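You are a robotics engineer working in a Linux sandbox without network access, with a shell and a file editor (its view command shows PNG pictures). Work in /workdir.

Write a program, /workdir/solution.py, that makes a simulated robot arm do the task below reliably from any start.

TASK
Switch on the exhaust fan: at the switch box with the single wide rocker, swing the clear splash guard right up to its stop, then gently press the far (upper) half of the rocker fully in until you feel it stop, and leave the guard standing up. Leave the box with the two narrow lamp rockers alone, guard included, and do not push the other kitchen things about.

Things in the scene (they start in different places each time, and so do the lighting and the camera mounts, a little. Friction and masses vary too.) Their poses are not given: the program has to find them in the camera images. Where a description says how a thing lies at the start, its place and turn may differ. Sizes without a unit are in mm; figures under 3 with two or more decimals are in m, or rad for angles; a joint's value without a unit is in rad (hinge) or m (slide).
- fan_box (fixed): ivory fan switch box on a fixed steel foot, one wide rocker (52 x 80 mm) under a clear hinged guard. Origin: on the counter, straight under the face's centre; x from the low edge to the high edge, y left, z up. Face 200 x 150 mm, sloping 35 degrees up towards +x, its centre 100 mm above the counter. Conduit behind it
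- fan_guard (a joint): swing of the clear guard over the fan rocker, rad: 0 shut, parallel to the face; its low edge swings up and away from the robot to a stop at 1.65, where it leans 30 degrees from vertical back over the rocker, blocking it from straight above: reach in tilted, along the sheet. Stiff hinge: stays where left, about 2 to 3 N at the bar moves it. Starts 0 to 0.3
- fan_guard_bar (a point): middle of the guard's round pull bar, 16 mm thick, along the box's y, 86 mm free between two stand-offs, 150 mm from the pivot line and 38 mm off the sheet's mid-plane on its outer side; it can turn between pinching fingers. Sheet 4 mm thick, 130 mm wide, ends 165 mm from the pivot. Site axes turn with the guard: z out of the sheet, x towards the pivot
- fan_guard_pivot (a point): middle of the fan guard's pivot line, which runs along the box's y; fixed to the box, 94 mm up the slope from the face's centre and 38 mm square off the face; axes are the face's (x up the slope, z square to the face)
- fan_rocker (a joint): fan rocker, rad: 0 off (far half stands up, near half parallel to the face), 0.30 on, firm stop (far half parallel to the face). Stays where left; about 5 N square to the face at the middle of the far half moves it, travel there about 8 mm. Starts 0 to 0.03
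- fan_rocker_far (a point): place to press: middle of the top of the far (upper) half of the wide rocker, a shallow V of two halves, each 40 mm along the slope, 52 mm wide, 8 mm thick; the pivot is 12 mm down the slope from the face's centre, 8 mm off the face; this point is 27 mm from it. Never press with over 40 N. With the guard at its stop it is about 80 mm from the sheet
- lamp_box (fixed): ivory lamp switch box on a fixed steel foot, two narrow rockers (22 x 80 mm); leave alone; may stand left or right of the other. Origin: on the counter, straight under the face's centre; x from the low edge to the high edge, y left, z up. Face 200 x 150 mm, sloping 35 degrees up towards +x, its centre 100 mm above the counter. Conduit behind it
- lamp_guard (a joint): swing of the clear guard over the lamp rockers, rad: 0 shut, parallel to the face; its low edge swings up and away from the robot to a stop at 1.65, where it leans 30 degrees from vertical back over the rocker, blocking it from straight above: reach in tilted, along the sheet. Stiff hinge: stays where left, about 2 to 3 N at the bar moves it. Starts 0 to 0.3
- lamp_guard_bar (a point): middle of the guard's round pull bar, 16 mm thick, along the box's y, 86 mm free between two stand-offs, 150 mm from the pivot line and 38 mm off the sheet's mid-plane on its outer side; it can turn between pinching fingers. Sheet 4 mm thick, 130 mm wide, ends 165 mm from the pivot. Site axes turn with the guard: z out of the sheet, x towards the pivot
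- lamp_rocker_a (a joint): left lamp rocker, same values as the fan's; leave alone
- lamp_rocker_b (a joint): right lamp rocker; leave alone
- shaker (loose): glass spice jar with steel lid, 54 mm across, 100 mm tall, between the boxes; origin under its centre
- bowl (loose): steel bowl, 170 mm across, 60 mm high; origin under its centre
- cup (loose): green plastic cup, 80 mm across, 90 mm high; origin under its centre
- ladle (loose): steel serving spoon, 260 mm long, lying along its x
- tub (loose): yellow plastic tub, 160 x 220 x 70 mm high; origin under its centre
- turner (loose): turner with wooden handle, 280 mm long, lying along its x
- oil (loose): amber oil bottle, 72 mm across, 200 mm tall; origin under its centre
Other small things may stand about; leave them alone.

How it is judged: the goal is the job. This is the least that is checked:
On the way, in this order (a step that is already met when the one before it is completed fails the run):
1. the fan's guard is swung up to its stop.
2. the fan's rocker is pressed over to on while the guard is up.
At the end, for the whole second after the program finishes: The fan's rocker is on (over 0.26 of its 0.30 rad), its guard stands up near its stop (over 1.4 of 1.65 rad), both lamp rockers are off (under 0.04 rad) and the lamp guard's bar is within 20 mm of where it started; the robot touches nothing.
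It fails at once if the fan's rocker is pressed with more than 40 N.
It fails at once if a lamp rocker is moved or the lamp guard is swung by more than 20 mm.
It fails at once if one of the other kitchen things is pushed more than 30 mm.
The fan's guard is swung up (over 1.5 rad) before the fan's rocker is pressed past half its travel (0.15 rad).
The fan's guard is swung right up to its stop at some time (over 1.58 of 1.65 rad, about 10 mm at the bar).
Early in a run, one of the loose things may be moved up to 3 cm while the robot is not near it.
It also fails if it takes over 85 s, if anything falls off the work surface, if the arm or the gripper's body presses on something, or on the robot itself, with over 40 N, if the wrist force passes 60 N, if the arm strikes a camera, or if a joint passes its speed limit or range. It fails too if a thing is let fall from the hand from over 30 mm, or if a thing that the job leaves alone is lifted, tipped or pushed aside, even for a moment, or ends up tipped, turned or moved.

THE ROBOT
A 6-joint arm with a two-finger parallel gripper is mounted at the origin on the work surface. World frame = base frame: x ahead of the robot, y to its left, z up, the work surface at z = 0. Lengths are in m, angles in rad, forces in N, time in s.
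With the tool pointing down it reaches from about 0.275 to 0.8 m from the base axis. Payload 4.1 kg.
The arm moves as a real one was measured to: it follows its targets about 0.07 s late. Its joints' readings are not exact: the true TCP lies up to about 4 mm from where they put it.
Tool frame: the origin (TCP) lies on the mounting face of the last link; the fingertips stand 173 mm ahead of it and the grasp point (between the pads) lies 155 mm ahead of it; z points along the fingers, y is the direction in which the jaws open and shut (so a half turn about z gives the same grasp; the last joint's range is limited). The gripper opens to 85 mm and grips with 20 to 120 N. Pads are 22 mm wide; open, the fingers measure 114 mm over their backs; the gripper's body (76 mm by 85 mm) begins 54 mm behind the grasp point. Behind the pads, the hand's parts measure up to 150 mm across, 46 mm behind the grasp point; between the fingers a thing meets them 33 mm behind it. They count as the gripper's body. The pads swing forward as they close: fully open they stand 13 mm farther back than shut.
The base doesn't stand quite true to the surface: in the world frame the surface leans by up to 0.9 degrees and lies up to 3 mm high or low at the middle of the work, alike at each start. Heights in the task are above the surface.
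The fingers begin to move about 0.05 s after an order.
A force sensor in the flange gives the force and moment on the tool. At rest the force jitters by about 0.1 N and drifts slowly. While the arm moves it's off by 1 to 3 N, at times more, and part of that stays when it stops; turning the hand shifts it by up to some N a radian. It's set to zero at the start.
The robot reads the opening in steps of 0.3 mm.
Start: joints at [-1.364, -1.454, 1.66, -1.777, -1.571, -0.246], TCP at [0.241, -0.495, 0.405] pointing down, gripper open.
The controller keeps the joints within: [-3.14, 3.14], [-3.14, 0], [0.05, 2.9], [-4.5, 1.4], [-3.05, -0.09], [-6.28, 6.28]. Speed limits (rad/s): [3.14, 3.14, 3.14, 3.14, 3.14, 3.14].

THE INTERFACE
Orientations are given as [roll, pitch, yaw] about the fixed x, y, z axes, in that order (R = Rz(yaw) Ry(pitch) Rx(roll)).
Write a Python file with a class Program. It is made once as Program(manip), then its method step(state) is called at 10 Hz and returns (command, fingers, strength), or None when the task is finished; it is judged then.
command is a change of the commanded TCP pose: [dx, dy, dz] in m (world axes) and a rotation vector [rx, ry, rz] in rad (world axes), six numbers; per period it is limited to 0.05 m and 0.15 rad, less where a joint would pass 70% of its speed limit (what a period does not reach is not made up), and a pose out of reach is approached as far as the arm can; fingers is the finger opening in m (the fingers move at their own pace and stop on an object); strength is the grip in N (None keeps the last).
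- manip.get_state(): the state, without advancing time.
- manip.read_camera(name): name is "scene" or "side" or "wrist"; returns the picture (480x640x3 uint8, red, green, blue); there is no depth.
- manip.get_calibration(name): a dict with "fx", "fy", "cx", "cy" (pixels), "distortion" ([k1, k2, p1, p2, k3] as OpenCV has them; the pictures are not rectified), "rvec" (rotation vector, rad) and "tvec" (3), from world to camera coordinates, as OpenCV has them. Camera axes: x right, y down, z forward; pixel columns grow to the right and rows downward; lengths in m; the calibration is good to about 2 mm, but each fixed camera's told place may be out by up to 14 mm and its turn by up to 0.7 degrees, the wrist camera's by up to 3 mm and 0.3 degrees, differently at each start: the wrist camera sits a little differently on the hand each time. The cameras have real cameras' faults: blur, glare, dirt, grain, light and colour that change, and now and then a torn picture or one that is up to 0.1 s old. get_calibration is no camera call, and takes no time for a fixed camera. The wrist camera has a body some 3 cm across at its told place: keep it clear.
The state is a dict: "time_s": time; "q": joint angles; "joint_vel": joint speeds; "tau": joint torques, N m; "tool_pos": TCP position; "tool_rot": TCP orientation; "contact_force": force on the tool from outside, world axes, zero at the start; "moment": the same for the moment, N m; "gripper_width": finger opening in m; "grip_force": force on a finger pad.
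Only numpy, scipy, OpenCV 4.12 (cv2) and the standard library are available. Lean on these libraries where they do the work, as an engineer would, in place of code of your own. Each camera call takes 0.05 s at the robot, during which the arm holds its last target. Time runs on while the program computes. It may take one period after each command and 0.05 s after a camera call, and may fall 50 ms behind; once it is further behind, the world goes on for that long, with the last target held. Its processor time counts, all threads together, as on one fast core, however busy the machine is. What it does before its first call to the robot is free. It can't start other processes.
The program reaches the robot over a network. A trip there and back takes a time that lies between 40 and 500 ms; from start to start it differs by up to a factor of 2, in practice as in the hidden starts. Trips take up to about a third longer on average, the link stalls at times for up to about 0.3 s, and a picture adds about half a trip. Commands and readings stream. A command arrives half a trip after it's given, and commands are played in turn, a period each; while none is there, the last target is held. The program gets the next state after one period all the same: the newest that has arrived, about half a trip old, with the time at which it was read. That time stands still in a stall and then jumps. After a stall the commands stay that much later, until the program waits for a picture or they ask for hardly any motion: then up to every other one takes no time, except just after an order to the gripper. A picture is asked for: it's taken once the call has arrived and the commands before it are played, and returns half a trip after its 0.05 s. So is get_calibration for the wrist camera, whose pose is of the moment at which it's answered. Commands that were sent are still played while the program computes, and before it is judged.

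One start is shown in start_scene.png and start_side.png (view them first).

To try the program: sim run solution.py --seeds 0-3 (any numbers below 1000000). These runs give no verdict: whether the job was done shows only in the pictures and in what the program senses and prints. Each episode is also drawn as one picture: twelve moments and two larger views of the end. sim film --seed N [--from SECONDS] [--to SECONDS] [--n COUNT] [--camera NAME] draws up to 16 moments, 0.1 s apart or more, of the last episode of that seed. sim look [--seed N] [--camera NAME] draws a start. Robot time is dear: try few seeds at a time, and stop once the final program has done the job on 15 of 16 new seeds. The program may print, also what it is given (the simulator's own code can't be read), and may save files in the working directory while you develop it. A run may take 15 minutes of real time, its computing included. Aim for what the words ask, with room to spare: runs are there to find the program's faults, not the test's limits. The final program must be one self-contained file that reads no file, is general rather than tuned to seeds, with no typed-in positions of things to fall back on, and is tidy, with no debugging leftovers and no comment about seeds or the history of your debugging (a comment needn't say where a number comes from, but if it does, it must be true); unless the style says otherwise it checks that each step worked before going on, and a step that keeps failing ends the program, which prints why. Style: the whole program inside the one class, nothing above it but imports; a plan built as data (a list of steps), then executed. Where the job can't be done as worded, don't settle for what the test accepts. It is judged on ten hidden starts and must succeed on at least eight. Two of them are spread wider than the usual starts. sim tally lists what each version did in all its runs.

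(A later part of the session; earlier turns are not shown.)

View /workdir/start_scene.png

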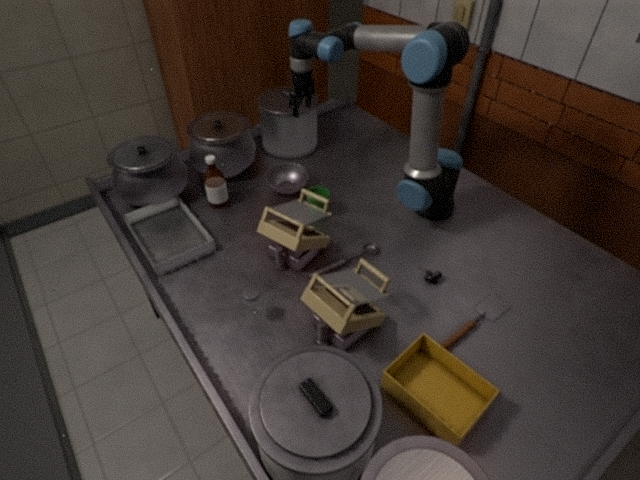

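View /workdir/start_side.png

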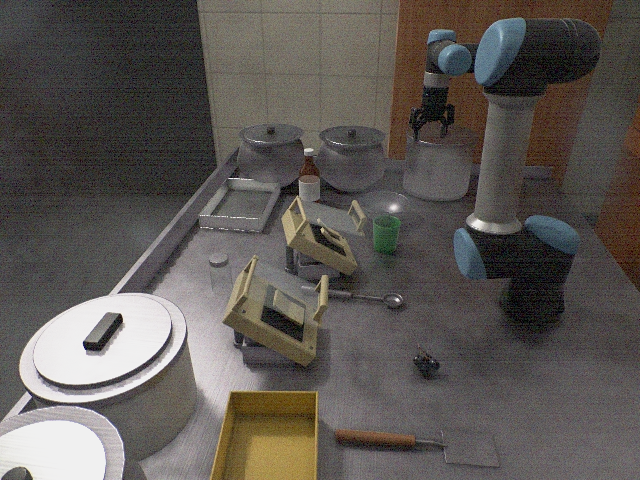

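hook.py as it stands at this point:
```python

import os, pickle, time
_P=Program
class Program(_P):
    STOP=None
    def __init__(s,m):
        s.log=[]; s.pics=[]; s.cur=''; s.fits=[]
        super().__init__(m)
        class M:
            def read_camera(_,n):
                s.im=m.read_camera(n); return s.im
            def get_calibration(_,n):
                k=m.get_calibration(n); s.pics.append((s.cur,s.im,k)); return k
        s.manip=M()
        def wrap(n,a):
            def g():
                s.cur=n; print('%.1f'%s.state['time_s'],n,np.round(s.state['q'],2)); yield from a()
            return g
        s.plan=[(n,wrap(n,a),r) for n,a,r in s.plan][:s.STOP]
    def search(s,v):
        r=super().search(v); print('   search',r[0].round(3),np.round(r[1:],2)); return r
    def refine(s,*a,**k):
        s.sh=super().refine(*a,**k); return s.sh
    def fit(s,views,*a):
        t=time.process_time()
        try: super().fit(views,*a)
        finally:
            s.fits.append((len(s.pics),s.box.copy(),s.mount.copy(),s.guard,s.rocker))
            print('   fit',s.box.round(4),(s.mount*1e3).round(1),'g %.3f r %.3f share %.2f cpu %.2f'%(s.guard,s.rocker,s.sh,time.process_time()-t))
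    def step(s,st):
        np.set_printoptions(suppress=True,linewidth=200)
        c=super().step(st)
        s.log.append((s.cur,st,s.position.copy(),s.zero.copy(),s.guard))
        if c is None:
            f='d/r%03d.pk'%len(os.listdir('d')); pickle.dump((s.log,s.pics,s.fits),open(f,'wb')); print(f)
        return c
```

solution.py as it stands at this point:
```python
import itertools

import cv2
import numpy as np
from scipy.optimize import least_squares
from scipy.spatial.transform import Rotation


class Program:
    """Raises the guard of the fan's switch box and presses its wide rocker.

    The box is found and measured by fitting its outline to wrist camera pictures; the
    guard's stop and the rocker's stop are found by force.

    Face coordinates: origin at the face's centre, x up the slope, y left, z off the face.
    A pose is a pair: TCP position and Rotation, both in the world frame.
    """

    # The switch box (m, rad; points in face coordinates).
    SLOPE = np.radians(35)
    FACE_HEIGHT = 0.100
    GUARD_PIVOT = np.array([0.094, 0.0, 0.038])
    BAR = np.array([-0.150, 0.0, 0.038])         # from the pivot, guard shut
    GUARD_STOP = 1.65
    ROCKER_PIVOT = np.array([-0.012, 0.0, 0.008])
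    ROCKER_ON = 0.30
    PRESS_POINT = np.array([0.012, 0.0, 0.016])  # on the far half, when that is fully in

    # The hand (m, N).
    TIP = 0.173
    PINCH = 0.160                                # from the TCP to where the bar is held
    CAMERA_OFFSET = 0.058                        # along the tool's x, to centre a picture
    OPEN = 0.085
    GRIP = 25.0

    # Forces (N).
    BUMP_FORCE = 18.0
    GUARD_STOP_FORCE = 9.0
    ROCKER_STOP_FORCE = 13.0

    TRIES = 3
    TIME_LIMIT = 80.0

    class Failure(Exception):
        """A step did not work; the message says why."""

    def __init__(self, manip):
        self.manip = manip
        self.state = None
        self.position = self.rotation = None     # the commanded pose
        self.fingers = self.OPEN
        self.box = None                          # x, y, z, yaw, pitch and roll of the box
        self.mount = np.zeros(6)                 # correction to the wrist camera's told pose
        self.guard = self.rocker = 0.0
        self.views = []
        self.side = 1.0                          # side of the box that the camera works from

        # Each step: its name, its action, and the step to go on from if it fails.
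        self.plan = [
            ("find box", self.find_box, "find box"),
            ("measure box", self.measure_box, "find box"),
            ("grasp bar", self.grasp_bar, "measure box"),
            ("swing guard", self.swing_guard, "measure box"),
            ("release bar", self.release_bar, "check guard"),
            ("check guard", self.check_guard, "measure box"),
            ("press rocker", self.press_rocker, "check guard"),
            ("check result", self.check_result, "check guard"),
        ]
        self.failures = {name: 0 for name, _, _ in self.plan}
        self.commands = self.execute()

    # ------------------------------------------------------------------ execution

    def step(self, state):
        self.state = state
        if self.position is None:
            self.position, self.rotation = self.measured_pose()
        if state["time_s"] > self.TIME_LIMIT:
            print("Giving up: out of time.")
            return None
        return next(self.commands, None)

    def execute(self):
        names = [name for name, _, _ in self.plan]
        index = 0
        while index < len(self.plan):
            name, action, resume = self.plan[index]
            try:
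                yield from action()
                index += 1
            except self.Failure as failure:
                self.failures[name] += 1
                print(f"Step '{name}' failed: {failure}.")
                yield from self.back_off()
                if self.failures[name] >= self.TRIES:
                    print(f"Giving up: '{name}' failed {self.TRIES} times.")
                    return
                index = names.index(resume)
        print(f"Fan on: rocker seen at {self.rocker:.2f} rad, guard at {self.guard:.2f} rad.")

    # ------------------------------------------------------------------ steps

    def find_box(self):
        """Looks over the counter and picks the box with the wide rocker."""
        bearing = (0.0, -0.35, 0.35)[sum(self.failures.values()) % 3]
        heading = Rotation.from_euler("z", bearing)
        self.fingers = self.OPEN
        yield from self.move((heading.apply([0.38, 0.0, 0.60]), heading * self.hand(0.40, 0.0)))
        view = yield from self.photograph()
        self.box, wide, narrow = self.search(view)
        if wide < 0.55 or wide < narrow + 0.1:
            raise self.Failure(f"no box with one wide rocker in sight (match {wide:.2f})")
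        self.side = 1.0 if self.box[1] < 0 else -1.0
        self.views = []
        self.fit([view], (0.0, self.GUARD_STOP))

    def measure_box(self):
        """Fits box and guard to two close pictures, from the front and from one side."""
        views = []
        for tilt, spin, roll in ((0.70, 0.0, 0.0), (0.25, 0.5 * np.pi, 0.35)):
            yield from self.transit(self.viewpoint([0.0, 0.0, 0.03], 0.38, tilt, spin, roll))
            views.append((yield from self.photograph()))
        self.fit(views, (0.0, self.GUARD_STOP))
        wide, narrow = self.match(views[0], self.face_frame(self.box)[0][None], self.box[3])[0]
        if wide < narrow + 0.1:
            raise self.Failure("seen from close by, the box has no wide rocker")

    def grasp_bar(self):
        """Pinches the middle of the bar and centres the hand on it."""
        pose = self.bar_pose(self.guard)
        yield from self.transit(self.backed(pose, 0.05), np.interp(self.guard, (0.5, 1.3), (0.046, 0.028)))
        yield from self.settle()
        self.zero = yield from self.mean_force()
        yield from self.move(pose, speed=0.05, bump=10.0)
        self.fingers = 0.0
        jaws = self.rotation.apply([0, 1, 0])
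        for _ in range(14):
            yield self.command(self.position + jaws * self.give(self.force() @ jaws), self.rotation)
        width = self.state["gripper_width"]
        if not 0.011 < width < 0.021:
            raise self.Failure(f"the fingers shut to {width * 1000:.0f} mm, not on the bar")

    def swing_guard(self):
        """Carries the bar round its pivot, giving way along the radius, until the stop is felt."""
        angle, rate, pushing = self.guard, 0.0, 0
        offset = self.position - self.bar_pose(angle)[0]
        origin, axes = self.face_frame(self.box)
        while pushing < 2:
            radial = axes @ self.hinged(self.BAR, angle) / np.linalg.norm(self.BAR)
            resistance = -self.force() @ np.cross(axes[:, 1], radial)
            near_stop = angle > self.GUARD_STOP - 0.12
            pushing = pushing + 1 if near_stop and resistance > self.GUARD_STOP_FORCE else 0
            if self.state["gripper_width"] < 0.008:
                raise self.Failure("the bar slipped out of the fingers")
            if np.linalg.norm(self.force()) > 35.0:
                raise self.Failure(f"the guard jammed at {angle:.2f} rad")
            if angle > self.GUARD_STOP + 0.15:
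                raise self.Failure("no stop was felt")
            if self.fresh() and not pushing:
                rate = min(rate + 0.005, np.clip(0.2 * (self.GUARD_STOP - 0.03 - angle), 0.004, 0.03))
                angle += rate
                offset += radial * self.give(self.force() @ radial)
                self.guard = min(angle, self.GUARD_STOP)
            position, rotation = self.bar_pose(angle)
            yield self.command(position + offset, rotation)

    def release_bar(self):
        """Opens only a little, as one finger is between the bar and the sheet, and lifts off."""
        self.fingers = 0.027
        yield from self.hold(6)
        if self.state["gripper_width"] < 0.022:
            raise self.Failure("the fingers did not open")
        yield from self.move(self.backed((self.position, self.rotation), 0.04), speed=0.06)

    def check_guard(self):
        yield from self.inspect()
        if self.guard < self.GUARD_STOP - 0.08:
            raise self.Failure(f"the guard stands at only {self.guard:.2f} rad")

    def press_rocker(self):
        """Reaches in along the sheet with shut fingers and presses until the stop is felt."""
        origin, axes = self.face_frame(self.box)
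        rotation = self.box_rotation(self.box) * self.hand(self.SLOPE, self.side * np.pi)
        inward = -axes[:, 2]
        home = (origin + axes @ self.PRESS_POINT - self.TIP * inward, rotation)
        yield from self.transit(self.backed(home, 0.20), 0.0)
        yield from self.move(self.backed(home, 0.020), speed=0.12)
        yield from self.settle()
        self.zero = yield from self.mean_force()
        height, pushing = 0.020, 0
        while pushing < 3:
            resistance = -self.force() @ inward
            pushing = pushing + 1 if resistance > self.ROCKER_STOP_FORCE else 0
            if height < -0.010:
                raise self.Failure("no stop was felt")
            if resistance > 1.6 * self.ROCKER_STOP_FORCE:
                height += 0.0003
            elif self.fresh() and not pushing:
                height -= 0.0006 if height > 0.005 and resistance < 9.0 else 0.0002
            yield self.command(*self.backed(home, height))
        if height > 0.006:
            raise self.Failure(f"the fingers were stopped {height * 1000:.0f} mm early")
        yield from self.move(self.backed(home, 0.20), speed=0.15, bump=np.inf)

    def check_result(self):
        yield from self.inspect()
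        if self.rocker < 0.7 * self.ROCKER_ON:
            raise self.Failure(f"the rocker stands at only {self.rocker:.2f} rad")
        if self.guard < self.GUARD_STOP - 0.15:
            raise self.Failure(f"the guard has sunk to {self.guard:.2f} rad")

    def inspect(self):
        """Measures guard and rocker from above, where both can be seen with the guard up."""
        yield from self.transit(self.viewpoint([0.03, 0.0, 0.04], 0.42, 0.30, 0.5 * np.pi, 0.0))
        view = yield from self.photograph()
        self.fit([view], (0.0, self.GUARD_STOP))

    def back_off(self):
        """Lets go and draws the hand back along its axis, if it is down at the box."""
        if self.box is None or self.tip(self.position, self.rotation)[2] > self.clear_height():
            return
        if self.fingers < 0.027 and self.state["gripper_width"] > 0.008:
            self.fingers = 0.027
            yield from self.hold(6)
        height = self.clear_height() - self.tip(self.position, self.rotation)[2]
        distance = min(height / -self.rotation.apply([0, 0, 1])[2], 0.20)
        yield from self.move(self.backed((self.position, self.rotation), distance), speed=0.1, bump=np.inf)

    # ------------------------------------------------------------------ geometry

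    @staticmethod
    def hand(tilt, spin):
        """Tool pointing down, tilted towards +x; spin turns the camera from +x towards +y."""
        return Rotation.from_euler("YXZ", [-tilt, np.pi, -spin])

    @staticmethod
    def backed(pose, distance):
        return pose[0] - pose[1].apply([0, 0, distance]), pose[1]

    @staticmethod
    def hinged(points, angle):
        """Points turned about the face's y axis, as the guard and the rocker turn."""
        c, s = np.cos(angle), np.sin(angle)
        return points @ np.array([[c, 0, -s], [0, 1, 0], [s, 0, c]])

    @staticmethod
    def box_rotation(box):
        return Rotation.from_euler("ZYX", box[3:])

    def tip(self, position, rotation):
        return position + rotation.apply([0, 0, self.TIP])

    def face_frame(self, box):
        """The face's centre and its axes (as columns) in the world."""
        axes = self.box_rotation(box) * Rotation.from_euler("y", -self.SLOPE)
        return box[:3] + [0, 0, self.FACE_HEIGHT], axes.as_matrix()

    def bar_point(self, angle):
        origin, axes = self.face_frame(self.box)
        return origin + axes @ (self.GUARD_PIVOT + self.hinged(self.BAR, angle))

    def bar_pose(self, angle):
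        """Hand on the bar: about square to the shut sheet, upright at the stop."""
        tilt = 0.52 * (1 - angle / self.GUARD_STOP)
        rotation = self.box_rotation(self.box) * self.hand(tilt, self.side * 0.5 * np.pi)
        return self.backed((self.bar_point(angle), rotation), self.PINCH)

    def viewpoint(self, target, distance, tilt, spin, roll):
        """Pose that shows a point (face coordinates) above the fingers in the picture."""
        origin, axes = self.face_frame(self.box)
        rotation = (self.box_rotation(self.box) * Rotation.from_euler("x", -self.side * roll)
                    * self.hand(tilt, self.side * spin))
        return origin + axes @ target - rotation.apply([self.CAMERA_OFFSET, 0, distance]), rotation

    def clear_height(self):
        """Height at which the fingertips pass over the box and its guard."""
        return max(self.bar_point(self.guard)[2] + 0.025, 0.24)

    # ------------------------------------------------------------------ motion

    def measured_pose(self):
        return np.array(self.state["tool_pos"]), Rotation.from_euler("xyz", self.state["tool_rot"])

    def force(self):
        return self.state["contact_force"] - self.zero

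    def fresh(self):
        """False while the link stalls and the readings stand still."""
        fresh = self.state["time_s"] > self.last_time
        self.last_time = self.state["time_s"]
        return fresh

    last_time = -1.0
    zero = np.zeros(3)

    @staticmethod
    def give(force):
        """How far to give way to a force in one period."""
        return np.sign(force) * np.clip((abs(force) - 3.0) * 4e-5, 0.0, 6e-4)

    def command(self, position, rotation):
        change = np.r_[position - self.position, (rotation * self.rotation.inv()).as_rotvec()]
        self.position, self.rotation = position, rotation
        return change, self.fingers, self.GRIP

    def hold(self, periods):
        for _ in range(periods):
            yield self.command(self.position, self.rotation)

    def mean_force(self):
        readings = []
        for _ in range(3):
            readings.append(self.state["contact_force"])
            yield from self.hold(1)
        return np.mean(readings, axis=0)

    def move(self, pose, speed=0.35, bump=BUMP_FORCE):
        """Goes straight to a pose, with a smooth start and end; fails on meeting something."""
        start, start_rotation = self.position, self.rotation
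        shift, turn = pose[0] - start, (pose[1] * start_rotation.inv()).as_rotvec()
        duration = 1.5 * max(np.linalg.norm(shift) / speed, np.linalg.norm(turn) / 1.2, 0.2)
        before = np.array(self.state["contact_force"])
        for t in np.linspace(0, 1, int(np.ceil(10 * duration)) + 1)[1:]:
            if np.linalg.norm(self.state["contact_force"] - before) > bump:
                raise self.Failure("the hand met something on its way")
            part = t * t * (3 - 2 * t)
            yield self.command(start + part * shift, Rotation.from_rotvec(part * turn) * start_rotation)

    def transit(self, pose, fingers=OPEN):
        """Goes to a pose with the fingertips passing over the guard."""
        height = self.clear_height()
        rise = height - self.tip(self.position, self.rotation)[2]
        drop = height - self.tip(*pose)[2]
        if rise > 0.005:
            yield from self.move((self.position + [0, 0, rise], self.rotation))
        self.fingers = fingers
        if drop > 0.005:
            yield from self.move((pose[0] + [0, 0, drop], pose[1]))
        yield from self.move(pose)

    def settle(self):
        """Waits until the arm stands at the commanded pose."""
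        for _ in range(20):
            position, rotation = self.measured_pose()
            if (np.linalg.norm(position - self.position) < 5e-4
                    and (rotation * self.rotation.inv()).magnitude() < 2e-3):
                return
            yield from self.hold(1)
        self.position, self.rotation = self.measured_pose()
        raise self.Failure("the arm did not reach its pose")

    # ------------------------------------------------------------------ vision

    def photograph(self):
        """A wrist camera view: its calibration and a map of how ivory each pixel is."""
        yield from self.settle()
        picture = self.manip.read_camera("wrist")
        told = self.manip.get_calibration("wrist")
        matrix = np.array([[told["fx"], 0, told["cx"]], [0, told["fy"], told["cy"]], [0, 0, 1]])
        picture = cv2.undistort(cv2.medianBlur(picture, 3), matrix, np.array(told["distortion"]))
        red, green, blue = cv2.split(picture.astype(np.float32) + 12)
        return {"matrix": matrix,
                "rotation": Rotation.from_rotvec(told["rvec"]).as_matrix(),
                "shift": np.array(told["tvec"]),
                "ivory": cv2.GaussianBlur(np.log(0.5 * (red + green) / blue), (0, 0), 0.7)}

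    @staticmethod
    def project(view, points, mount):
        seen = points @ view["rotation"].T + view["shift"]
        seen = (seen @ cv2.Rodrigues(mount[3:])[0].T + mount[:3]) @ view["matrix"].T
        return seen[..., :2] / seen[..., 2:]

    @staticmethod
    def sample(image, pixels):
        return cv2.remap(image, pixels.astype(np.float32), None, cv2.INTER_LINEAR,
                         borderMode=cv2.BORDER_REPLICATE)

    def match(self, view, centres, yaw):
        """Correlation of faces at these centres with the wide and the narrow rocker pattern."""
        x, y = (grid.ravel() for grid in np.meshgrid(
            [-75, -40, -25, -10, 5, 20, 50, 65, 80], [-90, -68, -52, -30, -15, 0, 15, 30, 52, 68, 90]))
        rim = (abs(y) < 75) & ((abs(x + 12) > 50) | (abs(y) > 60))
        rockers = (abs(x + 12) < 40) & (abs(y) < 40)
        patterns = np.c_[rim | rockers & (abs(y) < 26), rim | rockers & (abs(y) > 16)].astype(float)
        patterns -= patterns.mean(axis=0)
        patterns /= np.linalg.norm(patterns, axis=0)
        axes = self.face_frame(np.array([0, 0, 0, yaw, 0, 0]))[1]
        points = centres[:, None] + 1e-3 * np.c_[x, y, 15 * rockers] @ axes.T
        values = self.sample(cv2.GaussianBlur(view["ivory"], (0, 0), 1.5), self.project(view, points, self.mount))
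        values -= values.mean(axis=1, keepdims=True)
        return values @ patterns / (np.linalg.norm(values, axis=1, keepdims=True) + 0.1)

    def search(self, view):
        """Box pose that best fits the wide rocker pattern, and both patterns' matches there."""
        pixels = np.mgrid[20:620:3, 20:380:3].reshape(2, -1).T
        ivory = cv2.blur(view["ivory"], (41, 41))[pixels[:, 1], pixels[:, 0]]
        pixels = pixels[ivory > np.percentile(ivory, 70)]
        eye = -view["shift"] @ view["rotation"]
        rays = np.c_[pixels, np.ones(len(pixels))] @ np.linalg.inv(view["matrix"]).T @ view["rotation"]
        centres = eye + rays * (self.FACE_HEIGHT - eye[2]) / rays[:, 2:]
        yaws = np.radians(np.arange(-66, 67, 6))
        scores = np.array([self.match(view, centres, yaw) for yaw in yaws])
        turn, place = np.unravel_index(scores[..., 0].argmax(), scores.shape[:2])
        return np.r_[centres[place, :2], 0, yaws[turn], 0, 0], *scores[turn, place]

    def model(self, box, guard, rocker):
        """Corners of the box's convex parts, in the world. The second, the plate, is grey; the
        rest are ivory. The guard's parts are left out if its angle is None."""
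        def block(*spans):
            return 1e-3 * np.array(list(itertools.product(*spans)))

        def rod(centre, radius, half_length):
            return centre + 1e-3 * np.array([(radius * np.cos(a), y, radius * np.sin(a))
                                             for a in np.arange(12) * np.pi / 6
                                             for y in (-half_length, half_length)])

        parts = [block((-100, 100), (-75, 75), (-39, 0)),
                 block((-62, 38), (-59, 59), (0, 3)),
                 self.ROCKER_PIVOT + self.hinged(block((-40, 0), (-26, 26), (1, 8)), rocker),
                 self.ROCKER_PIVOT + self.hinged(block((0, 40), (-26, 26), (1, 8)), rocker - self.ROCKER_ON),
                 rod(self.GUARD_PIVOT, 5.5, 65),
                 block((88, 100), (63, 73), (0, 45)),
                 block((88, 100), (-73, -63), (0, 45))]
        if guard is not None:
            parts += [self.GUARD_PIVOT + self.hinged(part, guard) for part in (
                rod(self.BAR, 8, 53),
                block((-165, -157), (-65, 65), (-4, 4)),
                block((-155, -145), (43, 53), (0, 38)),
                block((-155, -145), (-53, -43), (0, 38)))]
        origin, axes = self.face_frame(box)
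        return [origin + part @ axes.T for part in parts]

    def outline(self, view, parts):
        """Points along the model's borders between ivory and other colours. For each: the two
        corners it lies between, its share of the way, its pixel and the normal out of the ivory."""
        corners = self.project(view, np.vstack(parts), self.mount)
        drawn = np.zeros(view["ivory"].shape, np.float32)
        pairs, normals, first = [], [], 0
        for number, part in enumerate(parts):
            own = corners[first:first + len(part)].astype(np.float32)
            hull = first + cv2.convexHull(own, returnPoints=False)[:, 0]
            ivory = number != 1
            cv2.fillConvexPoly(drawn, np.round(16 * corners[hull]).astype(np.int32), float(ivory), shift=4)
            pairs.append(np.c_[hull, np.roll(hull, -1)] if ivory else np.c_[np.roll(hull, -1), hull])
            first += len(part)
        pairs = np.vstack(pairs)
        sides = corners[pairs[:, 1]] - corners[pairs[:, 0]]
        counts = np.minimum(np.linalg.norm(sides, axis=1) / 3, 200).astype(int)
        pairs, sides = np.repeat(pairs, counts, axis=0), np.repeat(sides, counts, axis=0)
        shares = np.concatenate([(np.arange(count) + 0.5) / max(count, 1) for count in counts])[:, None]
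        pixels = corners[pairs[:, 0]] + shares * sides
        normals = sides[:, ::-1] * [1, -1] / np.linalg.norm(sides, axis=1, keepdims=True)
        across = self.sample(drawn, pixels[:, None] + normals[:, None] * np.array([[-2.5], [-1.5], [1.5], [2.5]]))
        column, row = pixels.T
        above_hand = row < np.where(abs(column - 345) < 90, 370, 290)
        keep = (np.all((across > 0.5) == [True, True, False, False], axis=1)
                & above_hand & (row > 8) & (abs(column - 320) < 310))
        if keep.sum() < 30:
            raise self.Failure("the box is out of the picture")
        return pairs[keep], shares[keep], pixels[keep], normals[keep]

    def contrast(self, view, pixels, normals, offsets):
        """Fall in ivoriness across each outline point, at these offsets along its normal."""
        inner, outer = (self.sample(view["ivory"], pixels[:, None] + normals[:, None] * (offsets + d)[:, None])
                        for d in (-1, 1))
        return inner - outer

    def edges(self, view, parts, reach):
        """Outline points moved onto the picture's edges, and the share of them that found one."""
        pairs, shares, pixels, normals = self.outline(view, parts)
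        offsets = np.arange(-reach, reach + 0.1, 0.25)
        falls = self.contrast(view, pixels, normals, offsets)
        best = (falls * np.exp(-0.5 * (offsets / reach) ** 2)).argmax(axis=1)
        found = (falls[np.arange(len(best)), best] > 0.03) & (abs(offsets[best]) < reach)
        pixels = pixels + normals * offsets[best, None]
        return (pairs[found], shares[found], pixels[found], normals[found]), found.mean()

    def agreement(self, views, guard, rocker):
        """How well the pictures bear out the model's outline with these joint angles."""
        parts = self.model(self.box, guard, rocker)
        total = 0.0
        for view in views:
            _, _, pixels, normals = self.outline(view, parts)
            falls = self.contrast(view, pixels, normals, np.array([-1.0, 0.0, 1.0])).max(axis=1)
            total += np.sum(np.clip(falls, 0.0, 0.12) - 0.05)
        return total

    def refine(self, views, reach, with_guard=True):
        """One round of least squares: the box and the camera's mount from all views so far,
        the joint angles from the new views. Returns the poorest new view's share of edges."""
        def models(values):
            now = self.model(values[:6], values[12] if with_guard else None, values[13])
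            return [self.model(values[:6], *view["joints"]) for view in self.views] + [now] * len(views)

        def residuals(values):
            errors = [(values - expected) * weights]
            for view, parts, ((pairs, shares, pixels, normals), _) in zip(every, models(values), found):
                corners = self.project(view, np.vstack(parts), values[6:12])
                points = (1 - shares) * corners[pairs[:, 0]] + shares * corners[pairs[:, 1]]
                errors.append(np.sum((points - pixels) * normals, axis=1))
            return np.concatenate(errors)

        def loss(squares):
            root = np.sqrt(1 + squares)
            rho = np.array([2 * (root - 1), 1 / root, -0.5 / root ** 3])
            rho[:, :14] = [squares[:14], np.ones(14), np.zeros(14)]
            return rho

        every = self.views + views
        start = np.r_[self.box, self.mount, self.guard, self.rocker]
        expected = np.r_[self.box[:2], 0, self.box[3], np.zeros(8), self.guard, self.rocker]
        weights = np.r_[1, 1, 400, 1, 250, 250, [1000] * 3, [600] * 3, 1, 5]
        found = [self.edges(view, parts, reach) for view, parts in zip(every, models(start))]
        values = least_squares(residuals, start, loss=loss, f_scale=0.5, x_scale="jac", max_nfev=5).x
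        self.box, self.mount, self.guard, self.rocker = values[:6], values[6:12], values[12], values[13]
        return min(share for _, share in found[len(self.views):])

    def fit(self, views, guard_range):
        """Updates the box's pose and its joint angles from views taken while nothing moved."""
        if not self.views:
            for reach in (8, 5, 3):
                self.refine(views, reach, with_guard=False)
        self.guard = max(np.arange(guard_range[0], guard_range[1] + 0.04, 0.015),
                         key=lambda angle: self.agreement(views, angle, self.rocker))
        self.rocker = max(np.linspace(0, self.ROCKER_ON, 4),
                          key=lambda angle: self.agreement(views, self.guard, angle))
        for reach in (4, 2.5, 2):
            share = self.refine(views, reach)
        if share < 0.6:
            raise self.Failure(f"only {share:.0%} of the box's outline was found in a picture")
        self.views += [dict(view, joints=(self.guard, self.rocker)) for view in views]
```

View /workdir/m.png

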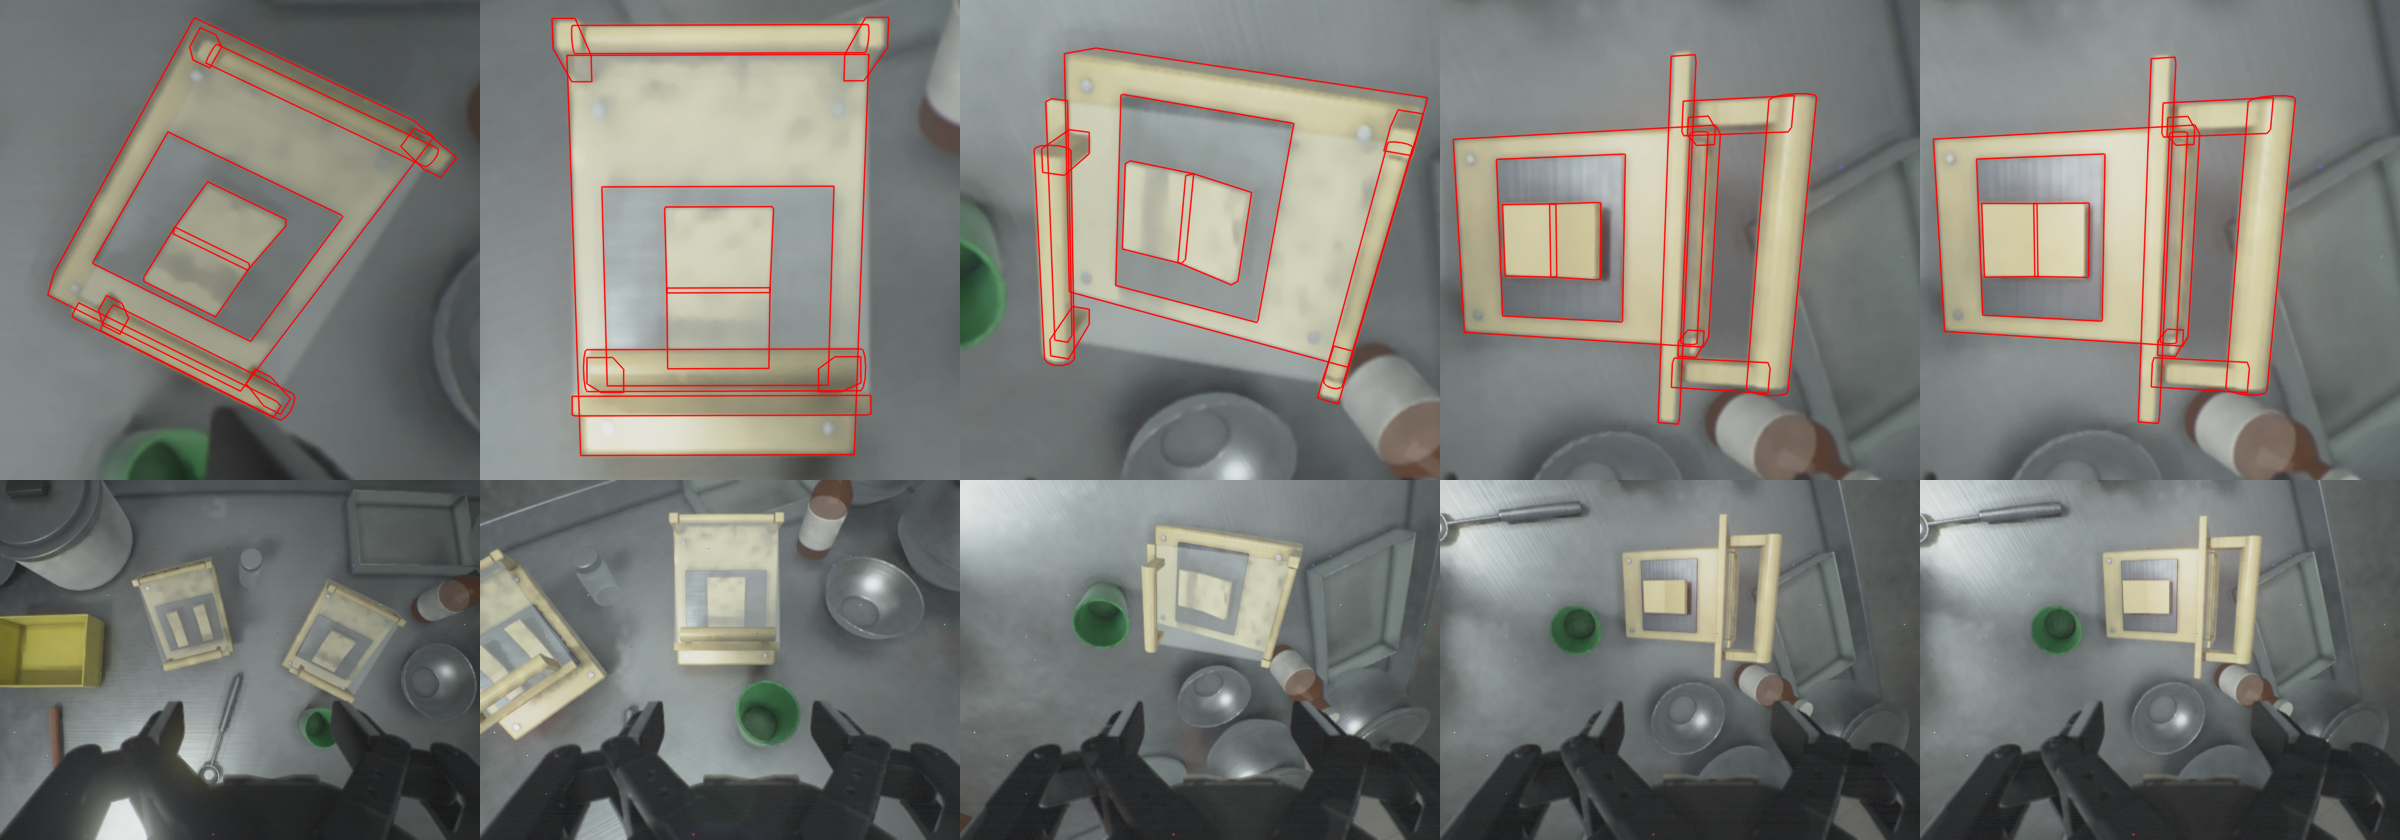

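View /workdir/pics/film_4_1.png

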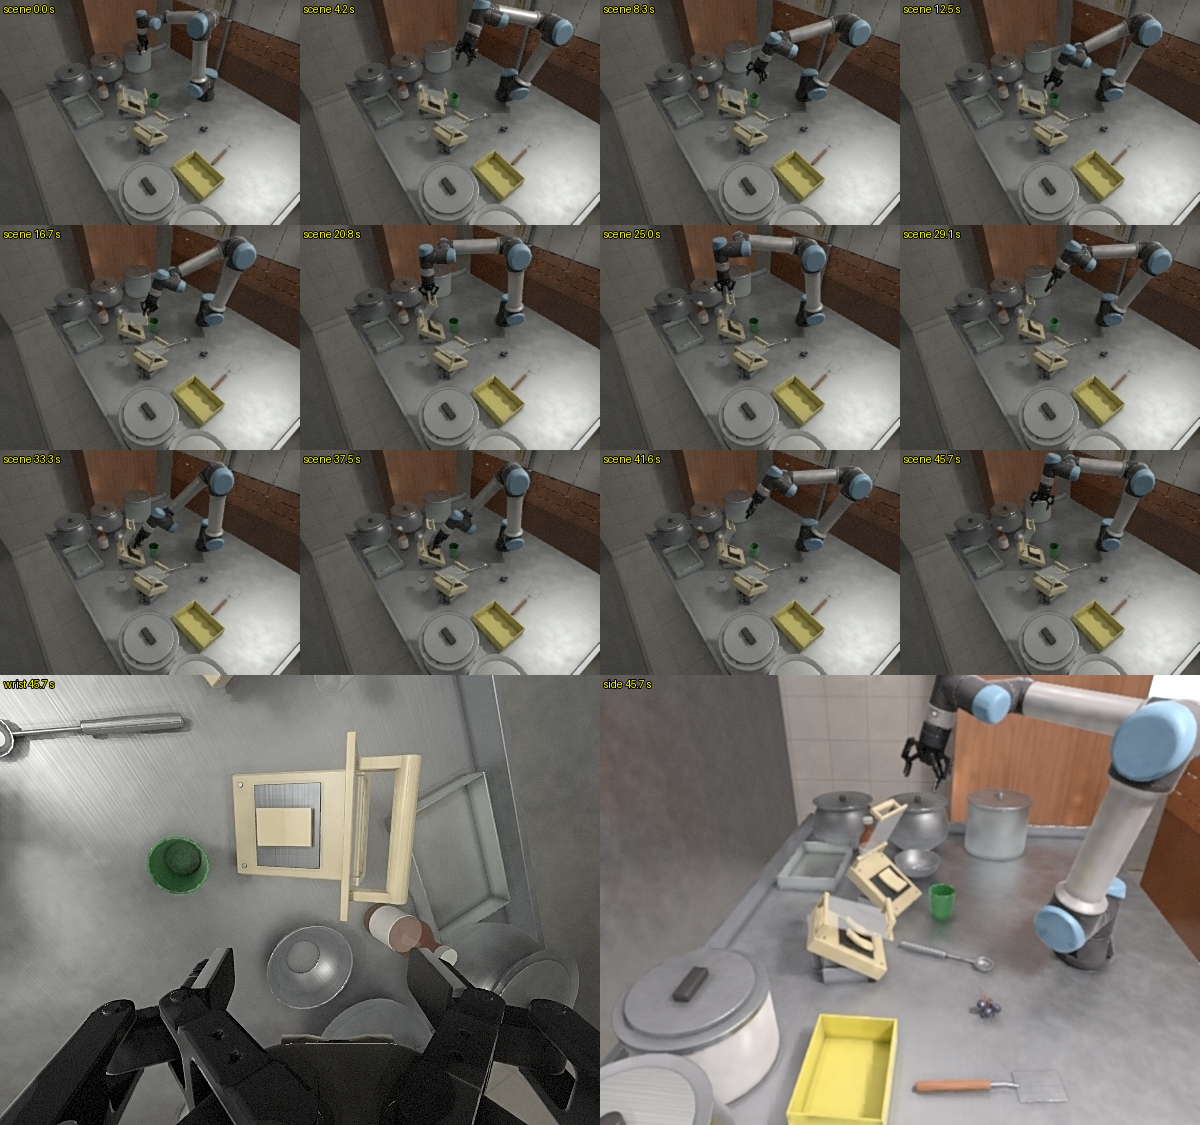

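```bash
cd /workdir; cat > ed.py <<'E'
s=open('solution.py').read()
def rep(a,b):
    global s
    assert s.count(a)==1,a
    s=s.replace(a,b)
def between(a,b,new):
    global s
    i=s.index(a); j=s.index(b,i); s=s[:i]+new+s[j:]
rep("PINCH = 0.160 ","PINCH = 0.157 ")
rep("PRESS_POINT = np.array([0.012, 0.0, 0.016])","PRESS_POINT = np.array([0.013, 0.0, 0.017])")
rep("    GRIP = 25.0\n","    AJAR = 0.027                                 # frees the bar, clears the raised sheet\n    GRIP = 22.0\n    SIDE_STIFFNESS = 12000.0                     # of the arm at the fingers, N/m\n")
between("    BUMP_FORCE","\n    TRIES","""    BUMP_FORCE = 12.0
    JAM_FORCE = 35.0
    STOP_RISE = 5.0                              # over the force that keeps a joint moving
""")
rep("        self.box = None  ","        self.zero = np.zeros(3)                  # force reading with nothing touched\n        self.last_time = -1.0\n        self.box = None  ")
between("    def grasp_bar","    def check_guard",'''    def grasp_bar(self):
        """Pinches the middle of the bar and centres the hand on it."""
        pose = self.bar_pose(self.guard)
        opening = np.interp(self.guard, (0.5, 1.3), (0.046, self.AJAR))
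        yield from self.transit(self.backed(pose, 0.05), opening)
        yield from self.move(pose, speed=0.05, bump=8.0)
        yield from self.settle()
        self.zero = yield from self.mean_force()
        self.fingers = 0.0
        yield from self.hold(10)
        width = self.state["gripper_width"]
        if not 0.011 < width < 0.021:
            raise self.Failure(f"the fingers shut to {width * 1000:.0f} mm, not on the bar")
        jaws = self.rotation.apply([0, 1, 0])
        shift = jaws * (self.force() @ jaws) / self.SIDE_STIFFNESS
        yield from self.move((self.position + shift, self.rotation), bump=self.JAM_FORCE)

    def swing_guard(self):
        """Carries the bar round its pivot until the stop is felt. The hand gives way along its
        jaws only: along the fingers the bar finds its own place between the pads."""
        angle, rate, resistances = self.guard, 0.0, []
        offset = self.position - self.bar_pose(angle)[0]
        axes = self.face_frame(self.box)[1]
        while True:
            position, rotation = self.measured_pose()
            radial = position + rotation.apply([0, 0, self.PINCH]) - self.face_point(self.GUARD_PIVOT)
            radial /= np.linalg.norm(radial)
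            if self.state["gripper_width"] < 0.008:
                raise self.Failure("the bar slipped out of the fingers")
            if np.linalg.norm(self.force()) > self.JAM_FORCE:
                raise self.Failure(f"the guard jammed at {angle:.2f} rad")
            if angle > self.GUARD_STOP + 0.12:
                raise self.Failure("no stop was felt")
            if self.fresh():
                if angle > self.GUARD_STOP - 0.3:
                    resistances.append(self.force() @ np.cross(radial, axes[:, 1]))
                if angle > self.GUARD_STOP - 0.05 and self.at_stop(resistances):
                    return
                rate = min(rate + 0.004, np.clip(0.2 * (self.GUARD_STOP - 0.02 - angle), 0.0015, 0.03))
                angle += rate
                self.guard = min(angle, self.GUARD_STOP)
                jaws = rotation.apply([0, 1, 0])
                offset += 0.08 * jaws * (jaws @ radial) * (self.force() @ radial) / self.SIDE_STIFFNESS
            position, rotation = self.bar_pose(angle)
            yield self.command(position + offset, rotation)

    def release_bar(self):
        """Opens only a little, as one finger is between the bar and the sheet, and lifts off."""
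        self.fingers = self.AJAR
        yield from self.hold(10)
        if self.state["gripper_width"] < self.AJAR - 0.004:
            raise self.Failure("the fingers did not open")
        yield from self.move(self.backed((self.position, self.rotation), 0.042), speed=0.07)

''')
between("    def press_rocker","    def check_result",'''    def press_rocker(self):
        """Reaches in along the sheet with shut fingers and presses until the stop is felt.
        The stop is hard and the readings come late, so the last millimetres are a creep."""
        axes = self.face_frame(self.box)[1]
        rotation = self.box_rotation(self.box) * self.hand(self.SLOPE, self.side * np.pi)
        home = self.backed((self.face_point(self.PRESS_POINT), rotation), self.TIP)

        def stroke(height):
            """Pose this far above the stop; the rocker's top shifts up the slope as it sinks."""
            return home[0] + axes @ [-0.3 * height, 0, height], rotation

        height, floor, touched, resistances = 0.018, 0.004, False, []
        yield from self.transit(self.backed(home, 0.20), 0.0)
        yield from self.move(stroke(height), speed=0.12)
        yield from self.settle()
        self.zero = yield from self.mean_force()
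        while True:
            resistance = self.force() @ axes[:, 2]
            if height < -0.007:
                raise self.Failure("no stop was felt")
            if self.fresh():
                if not touched and resistance > 2.0:
                    touched = True
                    contact = (self.state["tool_pos"] - home[0]) @ axes[:, 2]
                    floor = max(contact - 0.0075 * (1 - self.rocker / self.ROCKER_ON), 0.001)
                if touched:
                    resistances.append(resistance)
                if resistance > 15.0 or (height <= floor and self.at_stop(resistances)):
                    break
                height -= np.clip(height - floor, 0.00005, 0.0004)
            yield self.command(*stroke(height))
        if height > 0.006:
            raise self.Failure(f"the fingers were stopped {height * 1000:.0f} mm early")
        yield from self.move(self.backed(home, 0.20), speed=0.15, bump=np.inf)

''')
rep("""        if self.fingers < 0.027 and self.state["gripper_width"] > 0.008:
            self.fingers = 0.027
""","""        if self.fingers < self.AJAR and self.state["gripper_width"] > 0.008:
            self.fingers = self.AJAR
""")
between("    def bar_point","    def bar_pose",'''    def face_point(self, point):
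        origin, axes = self.face_frame(self.box)
        return origin + axes @ point

    def bar_point(self, angle):
        return self.face_point(self.GUARD_PIVOT + self.hinged(self.BAR, angle))

''')
between("    def viewpoint","    def clear_height",'''    def viewpoint(self, target, distance, tilt, spin, roll):
        """Pose, clear of the guard, that shows a point of the box above the fingers."""
        rotation = (self.box_rotation(self.box) * Rotation.from_euler("x", -self.side * roll)
                    * self.hand(tilt, self.side * spin))
        position = self.face_point(target) - rotation.apply([self.CAMERA_OFFSET, 0, distance])
        return self.cleared((position, rotation))

    def cleared(self, pose):
        """The pose, drawn back along the tool's axis until the fingertips are at a clear height."""
        lack = max(self.clear_height() - self.tip(*pose)[2], 0.0)
        return self.backed(pose, lack / -pose[1].apply([0, 0, 1])[2])

''')
between("        height = self.clear_height() - self.tip(self.position, self.rotation)[2]\n        distance","\n    # ---","        yield from self.move(self.cleared((self.position, self.rotation)), speed=0.1, bump=np.inf)\n")
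between("    last_time = -1.0\n    zero","    def command",'''    def at_stop(self, resistances):
        """Whether the last two readings stand clearly above those of the joint's free travel."""
        return len(resistances) > 4 and min(resistances[-2:]) > np.median(resistances) + self.STOP_RISE

''')
between("        duration = 1.5","        before =",'''        length, angle = np.linalg.norm(shift), np.linalg.norm(turn)
        duration = max(1.5 * length / speed, 1.5 * angle / 1.2, np.sqrt(6 * length), 0.3)
        bump += 8.0 * angle                      # turning the hand shifts the force reading
''')
rep("""    def fit(self, views, guard_range):""","""    def fit(self, views):""")
rep("np.arange(guard_range[0], guard_range[1] + 0.04, 0.015)","np.arange(0, self.GUARD_STOP + 0.04, 0.015)")
s=s.replace(", (0.0, self.GUARD_STOP))",")")
open('solution.py','w').write(s)
h=open('hook.py').read()
h=h.replace("""        if c is None:
""","""        if c is None:
            from scipy.spatial.transform import Rotation as Ro
            if s.box is not None:
              o,A=s.face_frame(s.box)
              tip=lambda st:((s.tip(st['tool_pos'],Ro.from_euler('xyz',st['tool_rot']))-o)@A*1e3).round(1)
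              for n in ('grasp bar','swing guard','release bar','press rocker'):
                L=[l for l in s.log if l[0]==n]
                if n=='grasp bar': L=L[-12:]
                if n=='release bar': L=L[:8]
                if n=='press rocker': L=[l for l in L if tip(l[1])[2]<31]
                if not L: continue
                F=np.array([l[1]['contact_force']-l[3] for l in L]); i=np.linalg.norm(F,axis=1).argmax()
                print('  ',n,'peak %.1f'%np.linalg.norm(F[i]),'tip',tip(L[i][1]),'w %.1f'%(L[-1][1]['gripper_width']*1e3),end=' ')
                if n=='press rocker':
                    fn=F@A[:,2]; j=np.argmax(fn>2); print('contact',tip(L[j][1]),'slide',(np.median(F[j:],0)@A).round(1),'t %.1f'%(L[i][1]['time_s']-L[j][1]['time_s']),end='')
                print()
""")
open('hook.py','w').write(h)
E
python3 ed.py; cat solution.py hook.py > dev.py; sim run dev.py --seeds 2-5
```

```text
seed 2: ran (50.69 s, 2.61 s of it while the program computed)
  peaks (forces smoothed over 0.04 s; joint_speed as a share of its limit): {'wrist_N': 24.28, 'joint_speed': 0.37}
  printed:
    0.0 find box [-1.36 -1.45  1.66 -1.78 -1.57 -0.25]
       search [ 0.602 -0.234  0.    -0.105  0.     0.   ] [0.78 0.46]
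       fit [ 0.6037 -0.236  -0.0021 -0.1048 -0.006  -0.    ] [-0.   0.   0.3  0.9 -0.1  0. ] g 0.250 r 0.040 share 0.99 cpu 0.24
    2.7 measure box [-0.4  -1.95  1.7  -1.69 -1.42 -0.37]
       fit [ 0.6067 -0.233   0.0002 -0.1064 -0.0055 -0.0017] [-0.2  1.3  0.9 -2.4  3.3  2.4] g 0.166 r 0.065 share 0.88 cpu 0.37
    9.8 grasp bar [-0.52 -1.59  1.71 -2.07 -1.77 -2.07]
    15.8 swing guard [-0.79 -1.52  2.18 -2.61 -1.28 -2.2 ]
    23.4 release bar [-0.57 -1.2   1.12 -1.5  -1.57 -2.03]
    25.4 check guard [-0.57 -1.19  1.04 -1.43 -1.57 -2.03]
       fit [ 0.6066 -0.2322  0.0014 -0.1098 -0.0044 -0.0041] [-0.1  0.9  2.4 -3.6  4.8  2.4] g 1.654 r 0.028 share 0.96 cpu 0.35
    26.8 press rocker [-0.81 -1.53  1.44 -1.72 -1.38 -2.25]
    45.1 check result [-0.87 -1.77  2.1  -2.38 -1.16 -3.8 ]
       fit [ 0.6066 -0.232   0.0015 -0.1108 -0.0031 -0.0056] [-0.3  0.6  3.2 -3.6  5.8  2.8] g 1.654 r 0.368 share 0.98 cpu 0.39
    Fan on: rocker seen at 0.37 rad, guard at 1.65 rad.
       grasp bar peak 18.2 tip [-49.1  -1.5  83.4] w 15.1 
       swing guard peak 18.3 tip [-49.1  -1.5  83.4] w 15.1 
       release bar peak 25.2 tip [133.5  -1.4 172.1] w 27.0 
       press rocker peak 14.2 tip [13.7 -0.3 17. ] w 0.0 contact [10.2 -0.2 26. ] slide [2.  0.7 4.6] t 7.2
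    d/r004.pk
seed 3: ran (67.49 s, 3.3 s of it while the program computed)
  peaks (forces smoothed over 0.04 s; joint_speed as a share of its limit): {'wrist_N': 38.67, 'joint_speed': 0.37}
  printed:
    0.0 find box [-1.36 -1.45  1.66 -1.78 -1.57 -0.25]
       search [ 0.635  0.108  0.    -0.105  0.     0.   ] [0.8  0.47]
       fit [ 0.6433  0.1106 -0.0038 -0.0266  0.0001 -0.0013] [ 0.   0.1  0.6 -0.3  0.4 -0.1] g 0.222 r 0.105 share 0.99 cpu 0.23
    2.6 measure box [-0.4  -1.95  1.7  -1.69 -1.42 -0.38]
       fit [ 0.6435  0.11   -0.0006 -0.0358 -0.0031 -0.0143] [ 0.8 -0.1  2.8 -0.8 -1.1 -3.2] g 0.133 r 0.060 share 0.99 cpu 0.37
    9.2 grasp bar [-0.25 -1.58  1.65 -1.83 -1.18  1.43]
    15.2 swing guard [-0.03 -1.48  2.19 -2.76 -1.59  1.57]
    Step 'swing guard' failed: the guard jammed at 1.15 rad.
    20.2 measure box [-0.03 -1.46  1.53 -1.81 -1.59  1.58]
       fit [ 0.6441  0.1102 -0.0013 -0.035  -0.0052 -0.015 ] [ 1.9 -0.7  2.7 -2.7 -3.  -4.3] g 1.121 r 0.044 share 0.94 cpu 0.51
    25.8 grasp bar [-0.24 -1.58  1.65 -1.83 -1.2   1.45]
    30.9 swing guard [-0.03 -1.45  1.6  -1.89 -1.59  1.58]
    37.3 release bar [-0.03 -1.18  1.09 -1.48 -1.59  1.58]
    39.2 check guard [-0.03 -1.16  0.98 -1.39 -1.59  1.58]
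       fit [ 0.6442  0.1103 -0.0015 -0.0351 -0.0044 -0.015 ] [ 2.2 -0.8  3.  -2.6 -3.4 -4.8] g 1.656 r 0.101 share 0.97 cpu 0.42
    40.5 press rocker [ 0.1  -1.52  1.46 -1.8  -1.62  1.69]
    62.0 check result [-0.02 -1.73  2.11 -2.57 -1.59  3.14]
       fit [ 0.6443  0.1103 -0.0016 -0.0357 -0.0038 -0.0147] [ 2.4 -0.8  3.2 -2.6 -3.6 -5.6] g 1.656 r 0.269 share 0.98 cpu 0.46
    Fan on: rocker seen at 0.27 rad, guard at 1.66 rad.
       grasp bar peak 6.1 tip [ 55.8  -0.1 175.9] w 15.1 
       swing guard peak 39.0 tip [ 57.3  -0.6 179.3] w 15.1 
       release bar peak 21.9 tip [135.4  -0.2 173.1] w 27.0 
       press rocker peak 13.8 tip [14.1 -0.  16.1] w 0.0 contact [10.7 -0.  25.1] slide [0.8 0.1 4.6] t 10.4
    d/r005.pk
seed 4: ran (11.86 s, 3.57 s of it while the program computed)
  peaks (forces smoothed over 0.04 s; joint_speed as a share of its limit): {'wrist_N': 1.94, 'joint_speed': 0.27}
  printed:
    0.0 find box [-1.36 -1.45  1.66 -1.78 -1.57 -0.25]
       search [ 0.546 -0.249  0.    -0.419  0.     0.   ] [0.54 0.4 ]
    Step 'find box' failed: no box with one wide rocker in sight (match 0.54).
    2.6 find box [-0.4  -1.95  1.7  -1.69 -1.42 -0.38]
       search [ 0.539 -0.25   0.    -0.419  0.     0.   ] [0.6 0.4]
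       fit [ 0.544  -0.2473 -0.0008 -0.4334 -0.0018 -0.0021] [ 0.   0.   0.1  0.2  0.4 -0. ] g 0.311 r 0.117 share 0.52 cpu 0.22
    Step 'find box' failed: only 52% of the box's outline was found in a picture.
    5.5 find box [-0.75 -1.95  1.7  -1.69 -1.42 -0.37]
       search [ 0.536 -0.234  0.    -0.419  0.     0.   ] [0.52 0.42]
    Step 'find box' failed: no box with one wide rocker in sight (match 0.52).
    Giving up: 'find box' failed 3 times.
    d/r003.pk
seed 5: ran (70.68 s, 3.1 s of it while the program computed)
  peaks (forces smoothed over 0.04 s; joint_speed as a share of its limit): {'wrist_N': 39.68, 'joint_speed': 0.36}
  printed:
    0.0 find box [-1.36 -1.45  1.66 -1.78 -1.57 -0.25]
       search [ 0.602 -0.188  0.    -0.314  0.     0.   ] [0.83 0.48]
       fit [ 0.601  -0.1886 -0.001  -0.2991 -0.0027 -0.0002] [-0.   0.   0.2  0.4  0.1 -0. ] g 0.277 r 0.021 share 1.00 cpu 0.22
    2.8 measure box [-0.4  -1.95  1.7  -1.69 -1.42 -0.38]
       fit [ 0.6006 -0.1868 -0.0003 -0.2969 -0.008  -0.0004] [ 0.6 -1.7  0.6 -0.8  1.4  3.5] g 0.293 r 0.016 share 0.99 cpu 0.34
    9.9 grasp bar [-0.36 -1.57  1.67 -1.95 -1.89 -1.73]
    16.0 swing guard [-0.63 -1.61  2.21 -2.59 -1.43 -1.87]
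    Step 'swing guard' failed: the guard jammed at 1.10 rad.
    20.3 measure box [-0.57 -1.55  1.67 -1.86 -1.52 -1.84]
       fit [ 0.6007 -0.1868 -0.0003 -0.2987 -0.0094 -0.0046] [ 0.5 -1.8  0.9 -1.   1.8  3.9] g 1.076 r 0.016 share 0.96 cpu 0.47
    26.2 grasp bar [-0.36 -1.58  1.68 -1.96 -1.89 -1.73]
    31.6 swing guard [-0.56 -1.54  1.71 -1.93 -1.53 -1.83]
    38.3 release bar [-0.51 -1.26  1.19 -1.51 -1.58 -1.78]
    40.2 check guard [-0.51 -1.24  1.1  -1.43 -1.57 -1.78]
       fit [ 0.6002 -0.1862  0.0004 -0.2999 -0.0087 -0.0064] [ 0.6 -2.   2.2 -0.5  2.6  3.8] g 1.655 r 0.123 share 0.98 cpu 0.45
    41.6 press rocker [-0.71 -1.64  1.57 -1.78 -1.45 -1.96]
    64.9 check result [-0.67 -1.84  2.19 -2.51 -1.36 -3.45]
       fit [ 0.6002 -0.1862  0.0004 -0.2999 -0.0081 -0.0076] [ 0.6 -1.9  2.5 -0.1  2.7  4.3] g 1.655 r 0.393 share 0.98 cpu 0.50
    Fan on: rocker seen at 0.39 rad, guard at 1.65 rad.
       grasp bar peak 19.5 tip [ 49.1  -1.  173.2] w 15.1 
       swing guard peak 37.7 tip [ 42.4  -1.5 173. ] w 15.1 
       release bar peak 26.7 tip [134.1  -1.3 172.2] w 27.0 
       press rocker peak 15.7 tip [13.7 -0.1 17.5] w 0.0 contact [10.1 -0.1 26.9] slide [1.9 0.1 5.3] t 12.3
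    d/r006.pk
seed 2 drawn, picture: /workdir/pics/film_8_2.png
seed 3 drawn, picture: /workdir/pics/film_8_3.png
seed 4 drawn, picture: /workdir/pics/film_8_4.png
seed 5 drawn, picture: /workdir/pics/film_8_5.png
4 run
```

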